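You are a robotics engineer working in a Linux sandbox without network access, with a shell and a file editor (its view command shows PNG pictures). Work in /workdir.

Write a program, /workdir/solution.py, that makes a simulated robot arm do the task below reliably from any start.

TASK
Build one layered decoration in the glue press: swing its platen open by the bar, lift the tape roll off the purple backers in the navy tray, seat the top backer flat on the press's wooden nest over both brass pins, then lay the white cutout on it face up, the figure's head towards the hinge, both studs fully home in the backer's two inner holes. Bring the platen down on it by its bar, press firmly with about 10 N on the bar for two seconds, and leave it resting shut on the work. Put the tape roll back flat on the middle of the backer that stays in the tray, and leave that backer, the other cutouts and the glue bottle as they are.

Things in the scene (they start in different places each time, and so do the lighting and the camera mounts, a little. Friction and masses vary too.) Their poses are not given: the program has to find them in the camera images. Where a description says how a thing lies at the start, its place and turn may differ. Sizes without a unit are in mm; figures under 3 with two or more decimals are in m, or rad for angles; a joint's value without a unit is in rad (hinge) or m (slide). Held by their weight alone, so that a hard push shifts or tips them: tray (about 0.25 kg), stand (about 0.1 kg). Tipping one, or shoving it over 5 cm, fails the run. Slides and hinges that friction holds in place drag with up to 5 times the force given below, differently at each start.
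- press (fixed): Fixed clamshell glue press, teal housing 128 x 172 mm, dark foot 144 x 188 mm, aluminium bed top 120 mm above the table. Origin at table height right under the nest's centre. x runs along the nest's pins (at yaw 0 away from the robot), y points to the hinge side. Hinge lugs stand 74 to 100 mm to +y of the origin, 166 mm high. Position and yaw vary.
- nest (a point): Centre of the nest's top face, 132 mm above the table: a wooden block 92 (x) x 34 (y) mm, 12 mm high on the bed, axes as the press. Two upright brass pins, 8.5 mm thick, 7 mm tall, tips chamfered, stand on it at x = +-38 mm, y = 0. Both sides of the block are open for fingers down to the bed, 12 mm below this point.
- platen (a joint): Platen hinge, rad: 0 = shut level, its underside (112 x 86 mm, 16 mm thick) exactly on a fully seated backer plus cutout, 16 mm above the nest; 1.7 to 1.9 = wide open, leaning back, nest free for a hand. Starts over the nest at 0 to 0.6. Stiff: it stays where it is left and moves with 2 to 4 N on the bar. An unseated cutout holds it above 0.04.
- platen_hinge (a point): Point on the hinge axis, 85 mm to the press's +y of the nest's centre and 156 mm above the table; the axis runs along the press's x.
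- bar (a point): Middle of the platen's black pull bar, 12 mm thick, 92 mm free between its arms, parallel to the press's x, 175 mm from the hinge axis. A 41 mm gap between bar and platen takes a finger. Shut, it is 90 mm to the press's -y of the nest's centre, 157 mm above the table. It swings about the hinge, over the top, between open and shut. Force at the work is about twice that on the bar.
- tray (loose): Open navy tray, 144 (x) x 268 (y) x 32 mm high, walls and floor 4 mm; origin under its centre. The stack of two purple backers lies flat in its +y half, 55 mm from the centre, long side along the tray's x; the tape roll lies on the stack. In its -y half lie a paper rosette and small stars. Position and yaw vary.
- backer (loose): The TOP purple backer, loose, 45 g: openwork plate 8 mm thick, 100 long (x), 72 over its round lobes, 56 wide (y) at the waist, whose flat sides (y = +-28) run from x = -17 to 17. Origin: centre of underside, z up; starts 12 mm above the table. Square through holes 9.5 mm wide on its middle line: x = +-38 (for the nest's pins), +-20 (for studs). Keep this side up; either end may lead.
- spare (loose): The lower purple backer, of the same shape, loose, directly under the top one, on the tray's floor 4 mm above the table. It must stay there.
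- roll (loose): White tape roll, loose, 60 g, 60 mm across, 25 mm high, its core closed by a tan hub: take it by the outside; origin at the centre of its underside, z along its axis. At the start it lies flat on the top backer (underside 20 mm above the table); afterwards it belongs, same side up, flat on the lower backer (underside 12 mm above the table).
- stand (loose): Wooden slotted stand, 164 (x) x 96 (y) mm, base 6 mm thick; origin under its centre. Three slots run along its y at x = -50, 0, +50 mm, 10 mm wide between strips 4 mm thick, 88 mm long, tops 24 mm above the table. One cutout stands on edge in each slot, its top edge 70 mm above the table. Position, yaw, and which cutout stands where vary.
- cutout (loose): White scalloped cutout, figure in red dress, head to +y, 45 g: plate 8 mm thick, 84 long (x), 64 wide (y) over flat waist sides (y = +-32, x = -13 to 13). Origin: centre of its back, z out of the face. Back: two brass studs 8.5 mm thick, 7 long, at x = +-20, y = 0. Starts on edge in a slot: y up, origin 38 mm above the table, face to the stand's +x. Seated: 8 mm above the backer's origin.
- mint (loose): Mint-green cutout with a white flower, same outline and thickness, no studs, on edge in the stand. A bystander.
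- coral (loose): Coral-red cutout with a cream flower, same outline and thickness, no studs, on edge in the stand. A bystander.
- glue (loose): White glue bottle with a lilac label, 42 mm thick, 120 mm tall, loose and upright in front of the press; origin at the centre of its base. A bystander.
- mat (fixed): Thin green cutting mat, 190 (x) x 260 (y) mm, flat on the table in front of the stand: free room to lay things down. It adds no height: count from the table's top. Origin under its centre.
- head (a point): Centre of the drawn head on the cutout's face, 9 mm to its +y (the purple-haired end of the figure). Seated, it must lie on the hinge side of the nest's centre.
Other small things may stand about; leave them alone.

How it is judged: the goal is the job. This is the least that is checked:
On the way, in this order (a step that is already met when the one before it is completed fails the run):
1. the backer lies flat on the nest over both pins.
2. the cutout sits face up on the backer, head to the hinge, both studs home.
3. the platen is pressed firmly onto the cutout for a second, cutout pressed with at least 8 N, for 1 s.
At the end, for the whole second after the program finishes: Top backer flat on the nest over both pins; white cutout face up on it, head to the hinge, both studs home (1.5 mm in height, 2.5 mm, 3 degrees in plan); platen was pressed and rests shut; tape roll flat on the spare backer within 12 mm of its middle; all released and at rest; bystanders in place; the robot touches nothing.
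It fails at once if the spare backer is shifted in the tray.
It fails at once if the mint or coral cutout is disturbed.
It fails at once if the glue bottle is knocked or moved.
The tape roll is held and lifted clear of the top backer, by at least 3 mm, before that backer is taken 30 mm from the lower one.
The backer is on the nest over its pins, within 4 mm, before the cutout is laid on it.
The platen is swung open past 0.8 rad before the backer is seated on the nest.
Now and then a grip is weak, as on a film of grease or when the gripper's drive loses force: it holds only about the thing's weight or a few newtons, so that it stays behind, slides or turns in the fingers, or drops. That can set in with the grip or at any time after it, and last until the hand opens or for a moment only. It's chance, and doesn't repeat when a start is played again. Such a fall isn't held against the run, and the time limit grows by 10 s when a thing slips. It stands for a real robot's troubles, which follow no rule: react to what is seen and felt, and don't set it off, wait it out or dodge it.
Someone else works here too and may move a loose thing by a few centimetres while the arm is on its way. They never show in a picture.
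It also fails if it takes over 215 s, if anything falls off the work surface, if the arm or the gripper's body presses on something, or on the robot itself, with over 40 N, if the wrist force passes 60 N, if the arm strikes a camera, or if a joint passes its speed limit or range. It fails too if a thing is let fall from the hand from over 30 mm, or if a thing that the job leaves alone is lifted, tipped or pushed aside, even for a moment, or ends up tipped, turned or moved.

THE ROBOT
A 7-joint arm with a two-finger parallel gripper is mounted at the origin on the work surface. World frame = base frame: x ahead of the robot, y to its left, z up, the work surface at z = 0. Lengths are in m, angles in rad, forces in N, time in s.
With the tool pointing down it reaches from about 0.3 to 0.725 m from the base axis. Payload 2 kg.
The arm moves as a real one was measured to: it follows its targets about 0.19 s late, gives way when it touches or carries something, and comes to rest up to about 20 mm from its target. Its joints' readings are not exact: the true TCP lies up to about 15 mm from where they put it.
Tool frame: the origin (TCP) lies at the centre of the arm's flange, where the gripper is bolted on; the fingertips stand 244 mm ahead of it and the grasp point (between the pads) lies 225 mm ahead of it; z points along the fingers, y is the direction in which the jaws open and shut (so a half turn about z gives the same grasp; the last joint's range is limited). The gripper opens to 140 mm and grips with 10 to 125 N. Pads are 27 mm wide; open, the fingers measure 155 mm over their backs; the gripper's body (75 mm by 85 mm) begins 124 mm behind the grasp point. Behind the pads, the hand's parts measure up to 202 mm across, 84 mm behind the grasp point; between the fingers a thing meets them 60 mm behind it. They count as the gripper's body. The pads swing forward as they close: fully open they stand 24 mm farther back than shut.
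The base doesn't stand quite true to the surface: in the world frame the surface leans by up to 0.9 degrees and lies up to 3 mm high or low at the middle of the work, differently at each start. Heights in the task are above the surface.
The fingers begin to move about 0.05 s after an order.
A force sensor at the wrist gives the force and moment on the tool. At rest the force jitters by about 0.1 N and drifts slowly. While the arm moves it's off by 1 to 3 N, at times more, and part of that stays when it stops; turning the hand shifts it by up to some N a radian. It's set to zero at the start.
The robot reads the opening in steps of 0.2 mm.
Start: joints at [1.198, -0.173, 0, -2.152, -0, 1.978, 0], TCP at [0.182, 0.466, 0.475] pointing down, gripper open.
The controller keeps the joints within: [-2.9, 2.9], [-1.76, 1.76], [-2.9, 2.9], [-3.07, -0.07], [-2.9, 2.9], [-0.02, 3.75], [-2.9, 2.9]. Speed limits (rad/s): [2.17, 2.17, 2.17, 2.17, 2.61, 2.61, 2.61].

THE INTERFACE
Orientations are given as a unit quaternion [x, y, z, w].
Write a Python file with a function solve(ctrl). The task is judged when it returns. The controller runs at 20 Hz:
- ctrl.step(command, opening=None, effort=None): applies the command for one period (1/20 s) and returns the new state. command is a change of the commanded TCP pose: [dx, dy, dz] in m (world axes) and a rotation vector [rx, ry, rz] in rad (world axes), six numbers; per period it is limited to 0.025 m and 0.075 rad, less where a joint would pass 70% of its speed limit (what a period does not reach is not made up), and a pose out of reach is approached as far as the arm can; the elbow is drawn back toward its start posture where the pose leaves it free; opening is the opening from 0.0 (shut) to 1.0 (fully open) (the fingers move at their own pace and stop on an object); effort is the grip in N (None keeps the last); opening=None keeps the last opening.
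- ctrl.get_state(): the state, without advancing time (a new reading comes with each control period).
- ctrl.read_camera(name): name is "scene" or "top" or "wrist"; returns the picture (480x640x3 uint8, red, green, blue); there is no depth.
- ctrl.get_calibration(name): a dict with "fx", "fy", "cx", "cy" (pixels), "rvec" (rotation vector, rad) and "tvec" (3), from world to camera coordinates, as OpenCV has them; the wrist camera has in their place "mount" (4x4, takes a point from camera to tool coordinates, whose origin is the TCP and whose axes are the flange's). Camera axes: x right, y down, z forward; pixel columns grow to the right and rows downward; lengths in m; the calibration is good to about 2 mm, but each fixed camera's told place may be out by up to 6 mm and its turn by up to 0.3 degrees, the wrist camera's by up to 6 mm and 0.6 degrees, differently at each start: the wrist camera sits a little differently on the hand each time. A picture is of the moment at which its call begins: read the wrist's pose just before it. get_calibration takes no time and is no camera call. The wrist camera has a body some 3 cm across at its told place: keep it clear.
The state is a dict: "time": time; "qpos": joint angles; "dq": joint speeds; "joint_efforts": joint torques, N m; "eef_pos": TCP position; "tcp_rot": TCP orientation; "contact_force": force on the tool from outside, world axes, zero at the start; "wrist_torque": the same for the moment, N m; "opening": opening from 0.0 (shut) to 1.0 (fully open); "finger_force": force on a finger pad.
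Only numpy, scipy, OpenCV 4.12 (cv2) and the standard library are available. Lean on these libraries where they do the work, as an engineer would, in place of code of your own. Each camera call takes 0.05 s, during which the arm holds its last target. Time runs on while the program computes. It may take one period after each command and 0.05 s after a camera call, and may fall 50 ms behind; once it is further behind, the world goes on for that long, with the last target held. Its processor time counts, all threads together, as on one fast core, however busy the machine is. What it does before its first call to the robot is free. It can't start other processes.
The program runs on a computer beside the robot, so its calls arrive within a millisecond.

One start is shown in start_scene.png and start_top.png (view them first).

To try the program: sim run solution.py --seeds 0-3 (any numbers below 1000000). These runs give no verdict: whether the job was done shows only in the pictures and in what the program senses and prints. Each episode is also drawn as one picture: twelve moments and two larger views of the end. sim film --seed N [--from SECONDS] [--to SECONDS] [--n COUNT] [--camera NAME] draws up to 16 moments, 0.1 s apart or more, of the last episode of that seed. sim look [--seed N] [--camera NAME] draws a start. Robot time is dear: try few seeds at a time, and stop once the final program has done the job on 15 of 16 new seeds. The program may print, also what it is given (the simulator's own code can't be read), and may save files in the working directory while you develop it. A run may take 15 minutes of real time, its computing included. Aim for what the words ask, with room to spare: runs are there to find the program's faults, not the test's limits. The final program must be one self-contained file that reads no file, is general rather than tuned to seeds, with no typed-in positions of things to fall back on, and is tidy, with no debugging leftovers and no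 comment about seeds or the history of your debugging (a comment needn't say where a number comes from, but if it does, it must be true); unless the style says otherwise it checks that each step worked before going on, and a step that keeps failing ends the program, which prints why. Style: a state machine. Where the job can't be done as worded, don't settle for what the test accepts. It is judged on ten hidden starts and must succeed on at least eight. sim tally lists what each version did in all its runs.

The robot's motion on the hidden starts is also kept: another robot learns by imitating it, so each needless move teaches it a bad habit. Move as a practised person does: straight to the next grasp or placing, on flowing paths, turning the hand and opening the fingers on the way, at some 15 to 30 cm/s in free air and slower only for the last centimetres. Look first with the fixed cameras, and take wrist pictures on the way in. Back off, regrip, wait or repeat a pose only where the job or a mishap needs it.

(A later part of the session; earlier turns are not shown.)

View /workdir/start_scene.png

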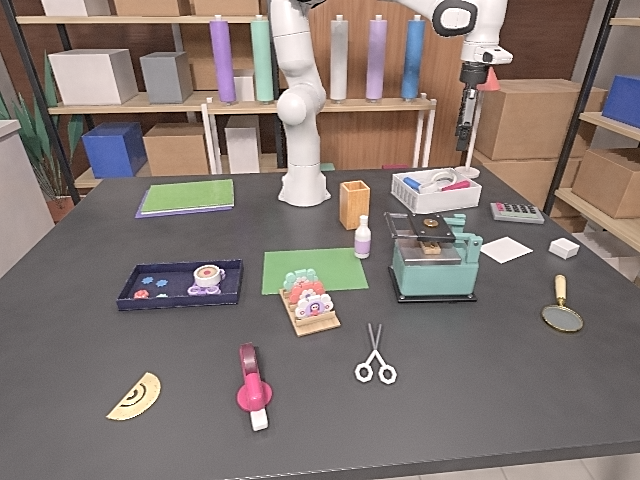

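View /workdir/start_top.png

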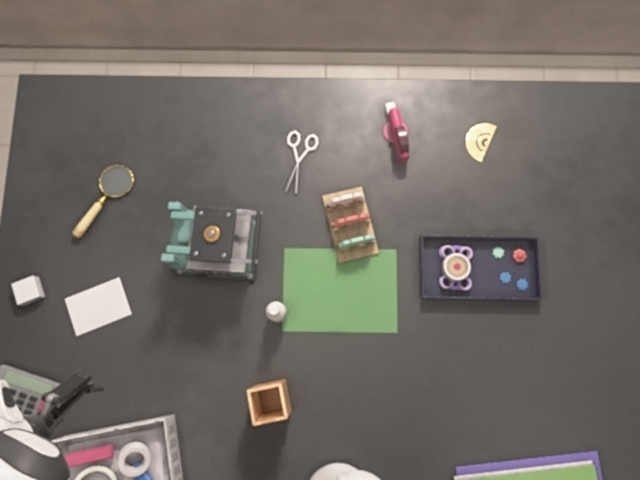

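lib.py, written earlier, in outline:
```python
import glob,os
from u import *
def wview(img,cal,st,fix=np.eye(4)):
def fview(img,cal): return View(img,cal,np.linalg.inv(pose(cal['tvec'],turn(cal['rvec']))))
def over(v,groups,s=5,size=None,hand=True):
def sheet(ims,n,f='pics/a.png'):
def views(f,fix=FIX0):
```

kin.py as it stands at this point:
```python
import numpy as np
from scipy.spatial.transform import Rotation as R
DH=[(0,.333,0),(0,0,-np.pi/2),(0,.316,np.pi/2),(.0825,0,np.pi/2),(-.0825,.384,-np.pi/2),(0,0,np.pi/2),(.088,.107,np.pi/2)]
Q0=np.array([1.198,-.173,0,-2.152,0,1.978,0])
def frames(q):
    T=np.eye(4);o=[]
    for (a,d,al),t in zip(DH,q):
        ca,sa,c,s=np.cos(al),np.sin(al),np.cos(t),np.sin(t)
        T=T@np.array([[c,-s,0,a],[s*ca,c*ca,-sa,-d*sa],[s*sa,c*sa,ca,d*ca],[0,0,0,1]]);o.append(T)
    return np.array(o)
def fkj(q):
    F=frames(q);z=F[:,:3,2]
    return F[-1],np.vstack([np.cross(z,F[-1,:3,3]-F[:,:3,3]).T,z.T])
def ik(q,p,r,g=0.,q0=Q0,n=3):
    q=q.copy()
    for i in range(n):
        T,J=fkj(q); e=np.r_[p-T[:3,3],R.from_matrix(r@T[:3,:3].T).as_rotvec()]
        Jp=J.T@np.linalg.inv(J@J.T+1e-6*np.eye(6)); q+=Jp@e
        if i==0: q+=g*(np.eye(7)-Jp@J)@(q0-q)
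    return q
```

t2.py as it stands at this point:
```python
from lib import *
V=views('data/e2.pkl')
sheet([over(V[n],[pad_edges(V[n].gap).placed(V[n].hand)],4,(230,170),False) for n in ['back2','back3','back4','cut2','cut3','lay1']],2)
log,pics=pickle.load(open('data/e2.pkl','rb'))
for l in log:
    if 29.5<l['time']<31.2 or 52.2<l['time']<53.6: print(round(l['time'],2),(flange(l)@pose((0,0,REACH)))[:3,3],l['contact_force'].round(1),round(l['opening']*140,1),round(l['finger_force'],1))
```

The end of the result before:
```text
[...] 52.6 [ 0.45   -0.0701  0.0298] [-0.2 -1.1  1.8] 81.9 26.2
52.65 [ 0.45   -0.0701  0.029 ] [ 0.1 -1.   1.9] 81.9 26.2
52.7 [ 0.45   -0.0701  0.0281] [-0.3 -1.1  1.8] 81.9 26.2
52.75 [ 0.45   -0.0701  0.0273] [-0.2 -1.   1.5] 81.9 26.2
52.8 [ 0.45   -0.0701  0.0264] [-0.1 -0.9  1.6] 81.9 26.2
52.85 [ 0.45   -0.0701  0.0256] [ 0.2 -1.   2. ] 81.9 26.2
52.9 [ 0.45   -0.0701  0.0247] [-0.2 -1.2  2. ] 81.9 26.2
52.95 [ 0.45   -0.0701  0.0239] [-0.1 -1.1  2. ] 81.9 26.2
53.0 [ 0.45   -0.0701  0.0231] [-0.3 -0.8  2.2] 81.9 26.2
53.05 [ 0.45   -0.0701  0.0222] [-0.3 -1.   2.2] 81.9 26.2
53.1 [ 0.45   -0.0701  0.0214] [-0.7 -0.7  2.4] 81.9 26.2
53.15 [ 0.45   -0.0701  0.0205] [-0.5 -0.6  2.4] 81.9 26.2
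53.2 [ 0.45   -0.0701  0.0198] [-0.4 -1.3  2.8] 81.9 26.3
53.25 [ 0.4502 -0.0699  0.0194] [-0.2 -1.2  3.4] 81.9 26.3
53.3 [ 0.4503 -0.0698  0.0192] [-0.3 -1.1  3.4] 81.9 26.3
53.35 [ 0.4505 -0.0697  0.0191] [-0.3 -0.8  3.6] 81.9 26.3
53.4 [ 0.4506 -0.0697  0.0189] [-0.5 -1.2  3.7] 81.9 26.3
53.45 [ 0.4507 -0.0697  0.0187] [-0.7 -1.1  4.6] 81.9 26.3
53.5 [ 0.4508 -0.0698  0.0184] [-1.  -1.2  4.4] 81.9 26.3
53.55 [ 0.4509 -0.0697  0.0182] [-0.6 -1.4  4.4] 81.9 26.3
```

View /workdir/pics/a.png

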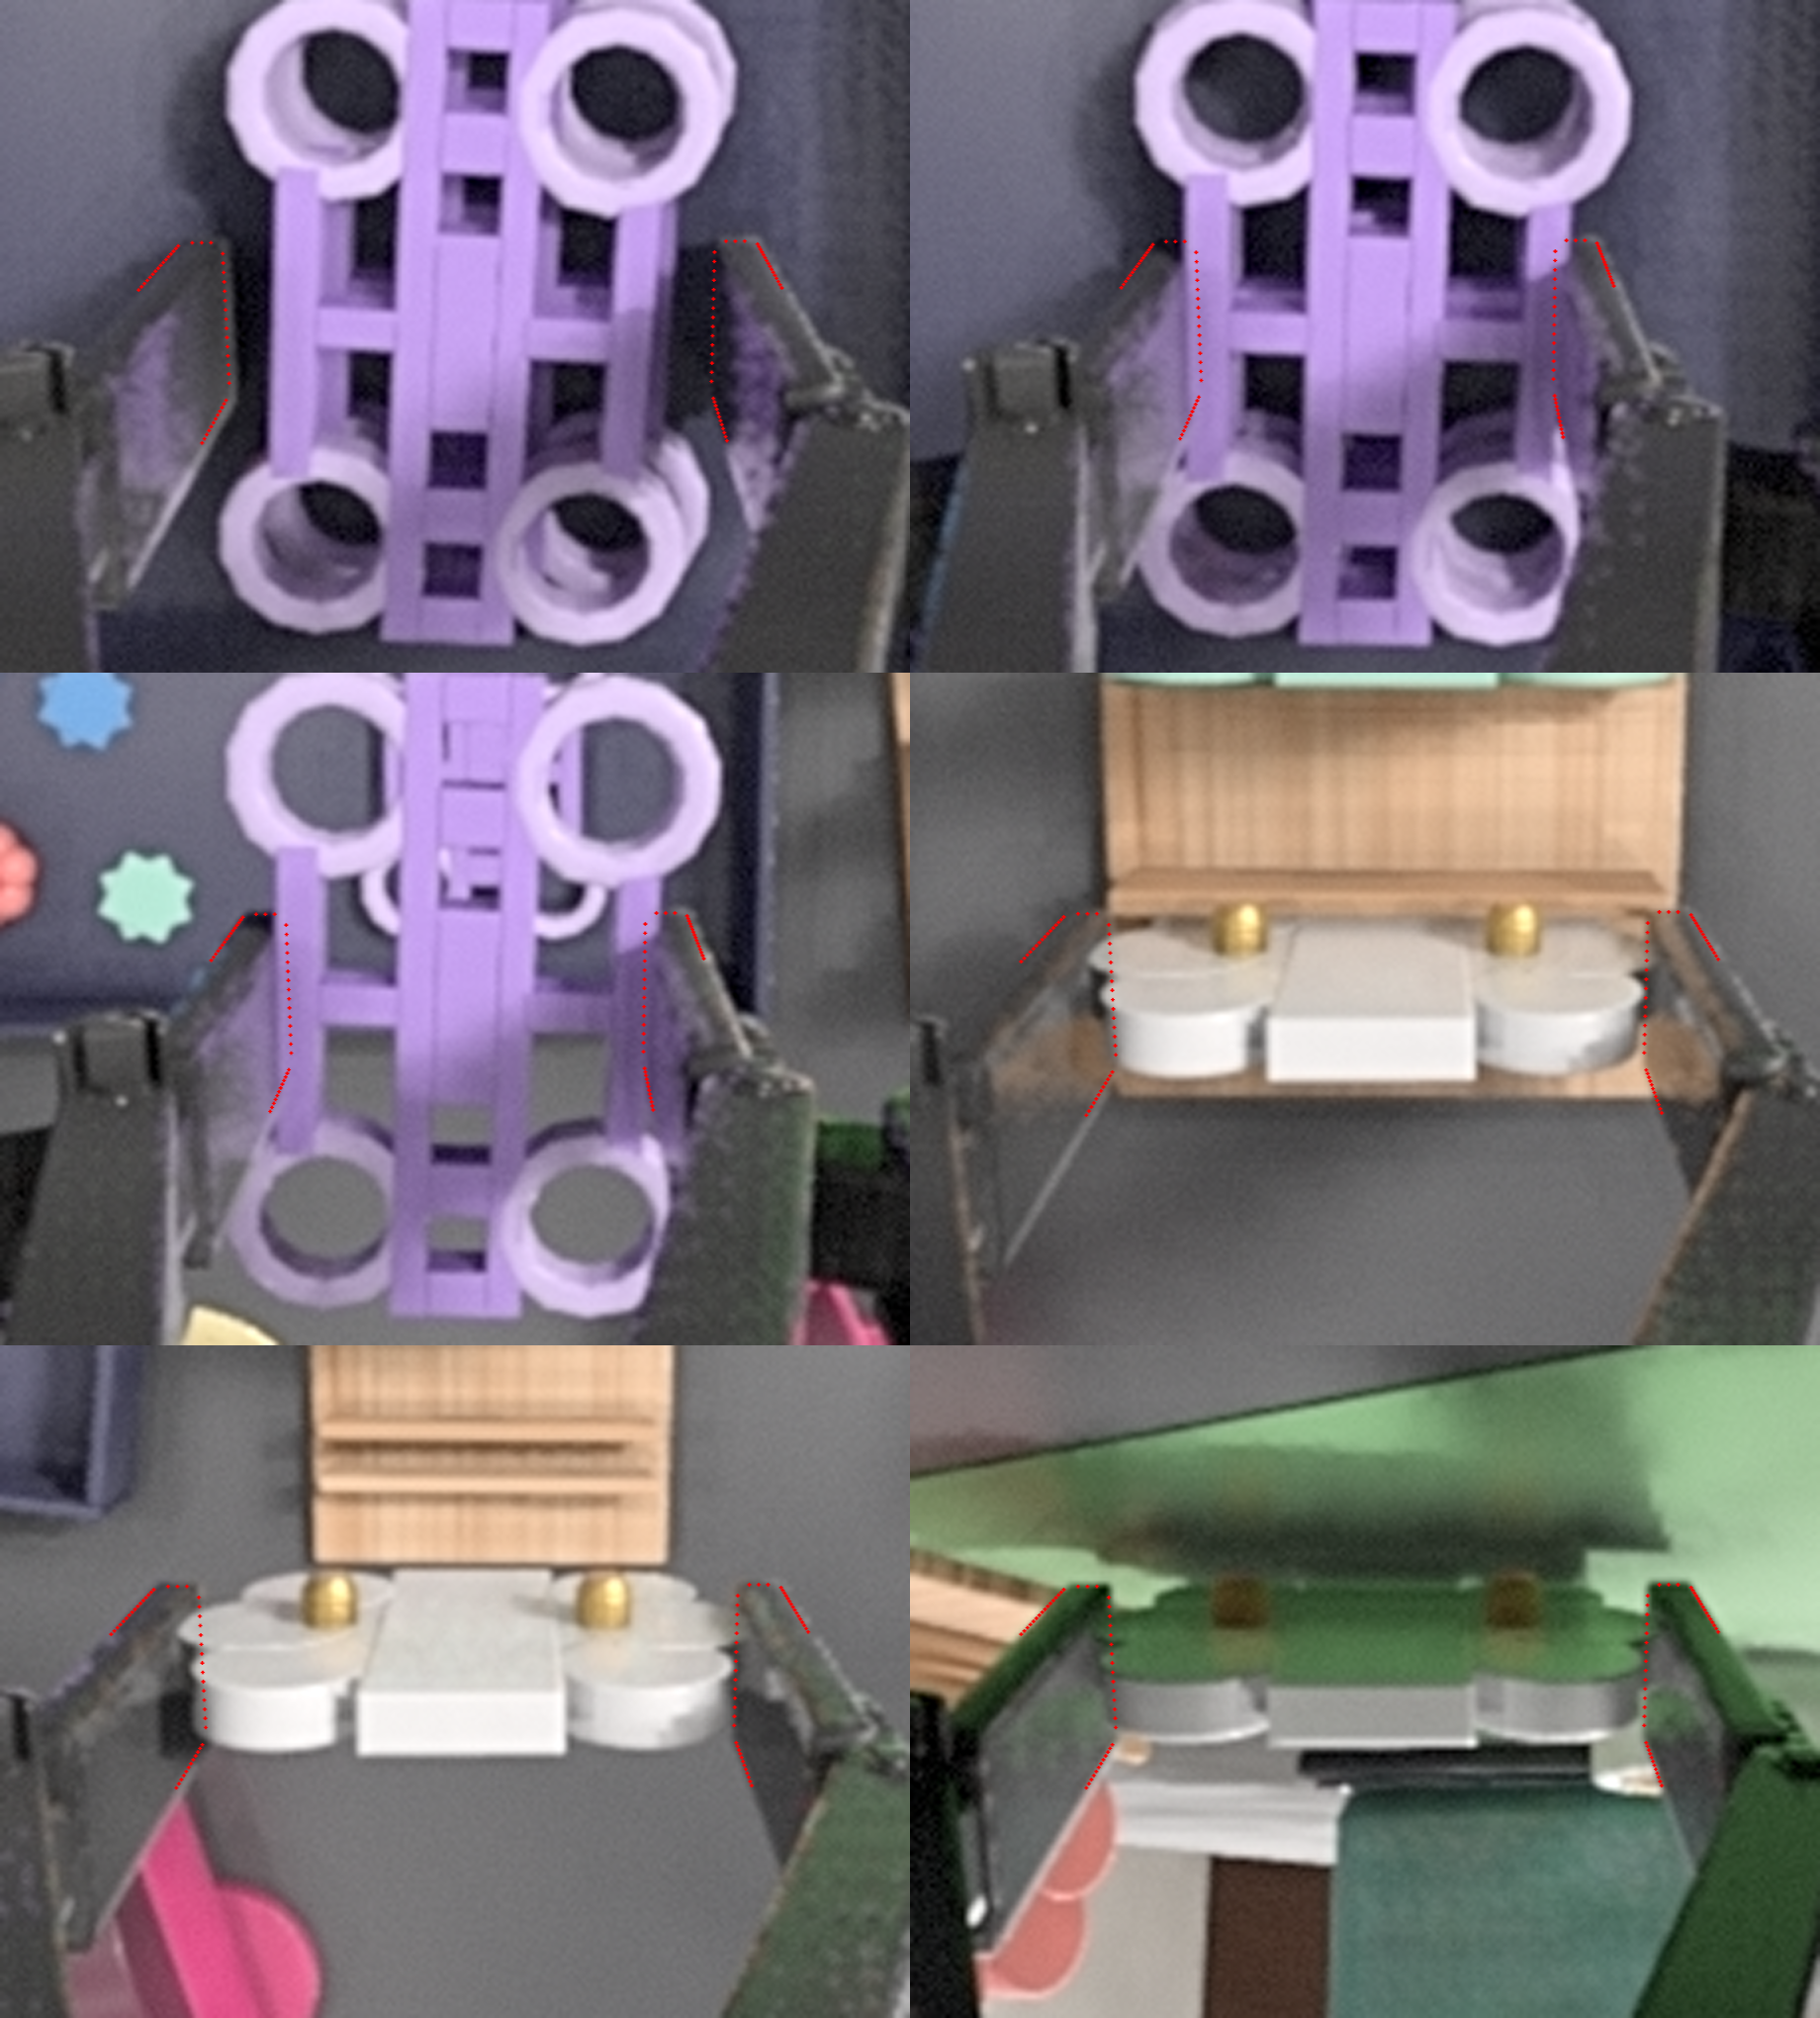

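```bash
cd /workdir; cat > t.py <<'E'
from lib import *
V=views('data/e2.pkl')
MM=.001
def arc(c,r,a0,a1,n,hole=False):
    a=np.radians(np.linspace(a0,a1,n));o=np.c_[np.cos(a),np.sin(a),0*a]
    return Edges((np.array(c)+o*r)*MM,np.cross(UP,o),-o if hole else o,np.ones(n,bool),None)
def join(L,contrast=None): return Edges(*[np.concatenate([e[k] for e in L]) for k in range(4)],contrast)
def mir(e,ms=([1,1,1],[-1,1,1],[1,-1,1],[-1,-1,1])):
    return join([e._replace(points=e.points*m,along=e.along*m,outward=e.outward*m) for m in ms],e.contrast)
MX=([1,1,1],[-1,1,1])
def ln(a,b,o,n):
    a,b=np.array(a)*MM,np.array(b)*MM
    return Edges(a+np.outer((np.arange(n)+.5)/n,b-a),np.tile((b-a)/np.linalg.norm(b-a),(n,1)),np.tile(o,(n,1))*1.,np.ones(n,bool),None)
def sil(e,F,v,h):
    cam=apply(np.linalg.inv(F),v.camera[:3,3]);facing=np.sum((cam-e.points)*e.outward,1)>0
    return e._replace(points=e.points-np.outer(facing,[0,0,h])).placed(F)
ims=[]
def joint(names,F0,fn,g0,sg,size,s):
    vs=[V[n] for n in names];N=len(vs);g0=np.array(g0,float)
    def m(x,v):
        i=vs.index(v);return fn(g0+x[6*N:]*1000,F0@pose(x[6*i:6*i+3],turn(x[6*i+3:6*i+6])),v)
    sig=([.01]*3+[.04]*3)*N
    f=fit_edges(vs,m,np.zeros(6*N+len(g0)),sig+[1e-6]*len(g0),(8,6,4))
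    f=fit_edges(vs,m,np.zeros(6*N+len(g0)),sig+[sg]*len(g0),(4,3,2,2,1.5),start=f.values)
    print(names,f.support,'\n',f.values[:6*N].reshape(-1,6)*1000,'\n',(g0+f.values[6*N:]*1000).round(2),'\n',(f.spread[6*N:]*1000).round(2))
    for v in vs[:3]: ims.append(over(v,m(f.values,v),s,size))
def cut(g,F,v):
    ex,er,cx,cy,cr,dr,rx,rr,hy,hr,fy,fr,dw,d0,d1=g
    o=mir(join([arc([ex,0,8],er,5,55,6),arc([cx,cy,8],cr,-5,135,14),ln((0,32,8),(12,32,8),(0,1,0),5)]))
    d=join([arc([0,0,8],dr,0,350,36),mir(join([arc([rx,0,8],rr,0,330,12),arc([0,hy,8],hr,5,85,6),ln((hr,-2,8),(hr,hy,8),(1,0,0),5),arc([0,fy,8],fr,-30,80,6),ln((dw,d0+1,8),(dw,d1-1,8),(1,0,0),3),ln((0,d0,8),(dw-1,d0,8),(0,-1,0),5)]),MX)])
    return [sil(o,F,v,.008),d.placed(F)]
joint(['re1','re0'],flat_pose(.447,-.088,.016,2.635)@pose((0,0,0),turn((-.24,0,0))),cut,[29,13,24,18.4,12.3,22,28,4.6,9,10.3,8,7.8,11,-16,-8],.001,(160,160),4);ims.append(ims[-1]*0)
def press(g,F,v):
    bx,y0,y1,l0,l1,ly0,ly1=g
    bed=mir(join([ln((bx,y0+2,120),(bx,y1-2,120),(1,0,0),20),ln((0,y0,120),(bx-2,y0,120),(0,-1,0),12),ln((0,y1,120),(45,y1,120),(0,1,0),8)]),MX)
    nest=mir(join([ln((46,0,132),(46,15,132),(1,0,0),6),ln((0,17,132),(44,17,132),(0,1,0),12)]))
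    lug=mir(join([ln((l1,77,166),(l1,97,166),(1,0,0),6),ln((l0,77,166),(l0,97,166),(-1,0,0),6),ln((l0+3,ly1,166),(l1-3,ly1,166),(0,1,0),4)]),MX)
    return [bed.placed(F),sil(nest,F,v,.012),lug.placed(F)]
PR=flat_pose(.551,.2095,.0,-.265)@pose((0,0,.132))@pose((0,0,.014),turn((0,-.02,0)))@pose((0,0,-.132))
joint(['nest1','nest0','open2'],PR,press,[66,-63,59,50,64,74,100],.002,(320,220),2)
def roll(g,F,v):
    ro,rh,rp,zp=g
    return [sil(arc([0,0,25],ro,0,350,36),F,v,.025),join([arc([0,0,25],rh,0,350,24),arc([0,0,zp],rp,0,340,18)]).placed(F)]
joint(['roll0'],flat_pose(.597,-.2445,.029,0),roll,[29.8,24.7,8,25],.001,(160,160),4)
c=V['roll4'].point_at(np.array([306,248.]),.035)
joint(['roll4','ins1'],flat_pose(c[0],c[1],.01,0),roll,[29.8,24.7,8,25],.001,(160,160),4)
sheet(ims,3)
E
python3 t.py
cat > t2.py <<'E'
from kin import *
np.set_printoptions(suppress=True,precision=2,linewidth=200)
tr=lambda v:R.from_rotvec(v).as_matrix(); D=tr([np.pi,0,0]);W=np.array([0,0,1,0,1,0,0])
def go(q,p,r,n=50,w=0):
    T=fkj(q)[0];r0=T[:3,:3];p0=T[:3,3]+r0[:,2]*.24;v=R.from_matrix(r@r0.T).as_rotvec();Q=[q]
    for u in np.r_[np.linspace(0,1,n),np.ones(w)]:
        rr=tr(v*u)@r0;q=ik(q,p0+(p-p0)*u-rr[:,2]*.24,rr,.036,q+W*(Q0-q));Q.append(q)
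    return q,np.abs(np.diff(Q,axis=0)).max()*n
q0,_=go(Q0,np.array([.62,0,.1]),D,50,100)
for xy in ([.42,-.07],[.48,-.07],[.40,0],[.46,.05]):
 for phi in (.6,.75):
  for az in (0,.3,.5,.7,.9,1.1):
    q,m=go(q0,np.r_[xy,.02],tr([0,0,az])@tr([0,phi-np.pi/2,0])@D,50,20);F=frames(q)
    q2,m2=go(q,np.r_[xy,.02],tr([0,0,az+np.pi/2])@D,50,20)
    print(xy,phi,az,q,round(m,1),'wrist',F[4,:3,3],'re',q2[6].round(2),round(m2,1))
E
python3 t2.py
```

View /workdir/pics/a.png

```text
['re1', 're0'] 0.8214285714285714 
 [[ -0.7825  -1.476    1.8347  68.0164   8.371   -7.8189]
 [ -1.2346  -0.6111   3.0669  46.5898  -0.193  -14.7238]] 
 [ 28.69  12.59  23.63  18.42  11.9   22.62  27.58   3.97   8.69  10.11   7.17   7.69  11.04 -16.45  -8.  ] 
 [0.64 0.55 0.33 0.43 0.39 0.21 0.36 0.3  0.38 0.26 0.41 0.32 0.5  0.27 1.  ]
['nest1', 'nest0', 'open2'] 0.8949416342412452 
 [[ -0.4338   1.276   -5.3184   3.7984   7.3901   3.0124]
 [  1.9854  -3.7726  -2.9375 -10.7016   8.3827  -7.3429]
 [  3.924    0.7521  -3.3388  12.0821 -30.8116  -1.5623]] 
 [ 67.87 -65.87  59.13  48.94  64.45  74.    99.5 ] 
 [0.28 0.38 0.35 0.6  0.59 2.   0.73]
['roll0'] 0.8717948717948718 
 [[  0.2121   0.4451  -1.9388  -6.0989 -28.0725   0.0273]] 
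 [29.58 24.91  8.02 24.38] 
 [0.68 0.58 0.32 0.74]
['roll4', 'ins1'] 0.9166666666666666 
 [[  1.006   -0.0336  -0.764   -7.1551 -17.9869  -0.0038]
 [  1.1371   0.4469  -2.7925 -11.5256 -15.5137   0.014 ]] 
 [29.56 24.89  7.87 24.33] 
 [0.52 0.46 0.36 0.67]
[0.42, -0.07] 0.6 0 [-0.04 -0.09 -0.31 -3.08  2.76  2.33 -3.1 ] 23.0 wrist [ 0.18 -0.07  0.29] re -1.74 4.2
[0.42, -0.07] 0.6 0.3 [-0.38 -0.02 -0.2  -2.98  2.14  2.28 -2.96] 8.1 wrist [ 0.19 -0.13  0.29] re -2.04 2.6
[0.42, -0.07] 0.6 0.5 [-0.46  0.05 -0.22 -2.88  1.81  2.22 -2.89] 5.9 wrist [ 0.2  -0.16  0.29] re -2.24 2.2
[0.42, -0.07] 0.6 0.7 [-0.56  0.13 -0.19 -2.76  1.53  2.16 -2.83] 4.9 wrist [ 0.22 -0.2   0.29] re -2.44 2.0
[0.42, -0.07] 0.6 0.9 [-0.65  0.21 -0.12 -2.62  1.29  2.09 -2.79] 4.4 wrist [ 0.25 -0.24  0.28] re -2.64 1.9
[0.42, -0.07] 0.6 1.1 [-0.72  0.3  -0.05 -2.47  1.08  2.01 -2.75] 4.1 wrist [ 0.28 -0.27  0.28] re -2.84 1.7
[0.42, -0.07] 0.75 0 [ 0.07 -0.16 -0.35 -2.97  2.79  2.65 -3.06] 27.1 wrist [ 0.23 -0.06  0.32] re -1.74 4.1
[0.42, -0.07] 0.75 0.3 [-0.26 -0.12 -0.17 -2.94  2.15  2.55 -2.79] 6.9 wrist [ 0.22 -0.1   0.32] re -2.04 2.5
[0.42, -0.07] 0.75 0.5 [-0.32 -0.06 -0.22 -2.88  1.79  2.45 -2.71] 5.1 wrist [ 0.23 -0.13  0.32] re -2.24 1.9
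[0.42, -0.07] 0.75 0.7 [-0.41  0.01 -0.2  -2.78  1.5   2.35 -2.67] 4.3 wrist [ 0.24 -0.17  0.31] re -2.44 1.7
[0.42, -0.07] 0.75 0.9 [-0.52  0.1  -0.14 -2.67  1.26  2.25 -2.65] 3.9 wrist [ 0.26 -0.2   0.31] re -2.64 1.6
[0.42, -0.07] 0.75 1.1 [-0.6   0.18 -0.07 -2.54  1.06  2.16 -2.64] 3.7 wrist [ 0.29 -0.23  0.31] re -2.84 1.5
[0.48, -0.07] 0.6 0 [-0.09  0.03 -0.17 -2.91  2.84  2.37 -3.06] 19.0 wrist [ 0.24 -0.06  0.29] re -1.72 4.2
[0.48, -0.07] 0.6 0.3 [-0.36  0.08 -0.1  -2.83  2.24  2.32 -2.92] 7.7 wrist [ 0.25 -0.12  0.29] re -2.01 2.7
[0.48, -0.07] 0.6 0.5 [-0.47  0.14 -0.09 -2.74  1.9   2.27 -2.84] 5.8 wrist [ 0.26 -0.16  0.29] re -2.21 2.2
[0.48, -0.07] 0.6 0.7 [-0.58  0.21 -0.05 -2.63  1.6   2.2  -2.77] 4.8 wrist [ 0.28 -0.2   0.28] re -2.41 1.9
[0.48, -0.07] 0.6 0.9 [-0.67  0.29  0.01 -2.49  1.34  2.13 -2.71] 4.3 wrist [ 0.3  -0.24  0.28] re -2.6 1.8
[0.48, -0.07] 0.6 1.1 [-0.74  0.38  0.07 -2.34  1.11  2.05 -2.66] 4.0 wrist [ 0.33 -0.27  0.28] re -2.8 1.6
[0.48, -0.07] 0.75 0 [-0.06 -0.01 -0.14 -2.79  2.82  2.67 -2.99] 15.3 wrist [ 0.29 -0.06  0.32] re -1.72 4.0
[0.48, -0.07] 0.75 0.3 [-0.26  0.01 -0.07 -2.78  2.21  2.57 -2.75] 6.5 wrist [ 0.28 -0.1   0.32] re -2.02 2.6
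[0.48, -0.07] 0.75 0.5 [-0.36  0.06 -0.07 -2.73  1.85  2.48 -2.66] 4.9 wrist [ 0.28 -0.13  0.31] re -2.21 2.0
[0.48, -0.07] 0.75 0.7 [-0.47  0.12 -0.05 -2.64  1.55  2.38 -2.6 ] 4.2 wrist [ 0.3  -0.17  0.31] re -2.41 1.6
[0.48, -0.07] 0.75 0.9 [-0.57  0.19  0.   -2.53  1.29  2.28 -2.57] 3.8 wrist [ 0.32 -0.2   0.31] re -2.61 1.6
[0.48, -0.07] 0.75 1.1 [-0.65  0.28  0.06 -2.39  1.07  2.19 -2.55] 3.5 wrist [ 0.34 -0.23  0.31] re -2.8 1.4
[0.4, 0] 0.6 0 [-0.02  0.93  0.02 -3.07 -0.    4.98 -0.02] 4.2 wrist [0.06 0.   0.14] re 1.11 7.2
[0.4, 0] 0.6 0.3 [-0.21 -0.12 -0.14 -3.11  2.43  2.29 -3.04] 10.5 wrist [ 0.17 -0.06  0.29] re -1.89 3.2
[0.4, 0] 0.6 0.5 [-0.29 -0.05 -0.21 -3.03  2.04  2.26 -2.97] 6.7 wrist [ 0.18 -0.1   0.29] re -2.09 2.5
[0.4, 0] 0.6 0.7 [-0.37  0.03 -0.22 -2.92  1.71  2.21 -2.9 ] 5.3 wrist [ 0.2  -0.14  0.29] re -2.29 2.1
[0.4, 0] 0.6 0.9 [-0.46  0.11 -0.18 -2.79  1.45  2.14 -2.85] 4.5 wrist [ 0.23 -0.17  0.29] re -2.49 2.0
[0.4, 0] 0.6 1.1 [-0.54  0.19 -0.11 -2.65  1.23  2.07 -2.81] 4.2 wrist [ 0.27 -0.2   0.28] re -2.69 1.8
[0.4, 0] 0.75 0 [-0.02  0.58  0.02 -3.18  0.    4.58 -0.01] 4.0 wrist [0.09 0.   0.19] re 1.16 7.9
[0.4, 0] 0.75 0.3 [-0.12 -0.21 -0.06 -3.04  2.47  2.59 -2.89] 9.4 wrist [ 0.21 -0.04  0.32] re -1.89 3.1
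[0.4, 0] 0.75 0.5 [-0.15 -0.17 -0.17 -3.    2.06  2.52 -2.79] 5.9 wrist [ 0.21 -0.07  0.32] re -2.08 2.3
[0.4, 0] 0.75 0.7 [-0.2  -0.1  -0.22 -2.93  1.71  2.43 -2.72] 4.6 wrist [ 0.22 -0.1   0.32] re -2.28 1.8
[0.4, 0] 0.75 0.9 [-0.3  -0.02 -0.2  -2.83  1.43  2.33 -2.69] 4.0 wrist [ 0.25 -0.13  0.31] re -2.48 1.7
[0.4, 0] 0.75 1.1 [-0.4   0.07 -0.13 -2.71  1.2   2.23 -2.67] 3.7 wrist [ 0.27 -0.16  0.31] re -2.69 1.6
[0.46, 0.05] 0.6 0 [ 0.02 -0.02  0.18 -2.98 -2.91  2.35  3.09] 21.6 wrist [0.22 0.05 0.29] re 4.82 6.6
[0.46, 0.05] 0.6 0.3 [-0.03 -0.01 -0.03 -2.97  2.73  2.35 -3.05] 11.2 wrist [ 0.23 -0.01  0.29] re -1.76 3.9
[0.46, 0.05] 0.6 0.5 [-0.15  0.03 -0.05 -2.91  2.33  2.32 -2.96] 7.1 wrist [ 0.24 -0.05  0.29] re -1.96 2.9
[0.46, 0.05] 0.6 0.7 [-0.25  0.08 -0.07 -2.83  1.97  2.27 -2.88] 5.4 wrist [ 0.26 -0.09  0.29] re -2.16 2.3
[0.46, 0.05] 0.6 0.9 [-0.36  0.16 -0.04 -2.72  1.66  2.21 -2.81] 4.6 wrist [ 0.29 -0.12  0.28] re -2.36 2.0
[0.46, 0.05] 0.6 1.1 [-0.46  0.24  0.02 -2.58  1.39  2.15 -2.75] 4.1 wrist [ 0.32 -0.15  0.28] re -2.56 1.9
[0.46, 0.05] 0.75 0 [ 0.02 -0.07  0.14 -2.86 -2.91  2.66  3.05] 18.7 wrist [0.27 0.04 0.32] re 4.82 6.5
[0.46, 0.05] 0.75 0.3 [ 0.01 -0.06  0.02 -2.86  2.72  2.64 -2.95] 9.8 wrist [0.27 0.01 0.32] re -1.76 3.7
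[0.46, 0.05] 0.75 0.5 [-0.06 -0.04 -0.01 -2.85  2.31  2.58 -2.8 ] 6.2 wrist [ 0.27 -0.02  0.32] re -1.96 2.8
[0.46, 0.05] 0.75 0.7 [-0.13 -0.   -0.04 -2.8   1.94  2.5  -2.7 ] 4.7 wrist [ 0.28 -0.05  0.31] re -2.16 2.1
[0.46, 0.05] 0.75 0.9 [-0.23  0.06 -0.03 -2.73  1.62  2.4  -2.64] 4.0 wrist [ 0.3  -0.08  0.31] re -2.36 1.7
[0.46, 0.05] 0.75 1.1 [-0.34  0.13  0.01 -2.62  1.35  2.31 -2.61] 3.6 wrist [ 0.33 -0.11  0.31] re -2.56 1.6
```

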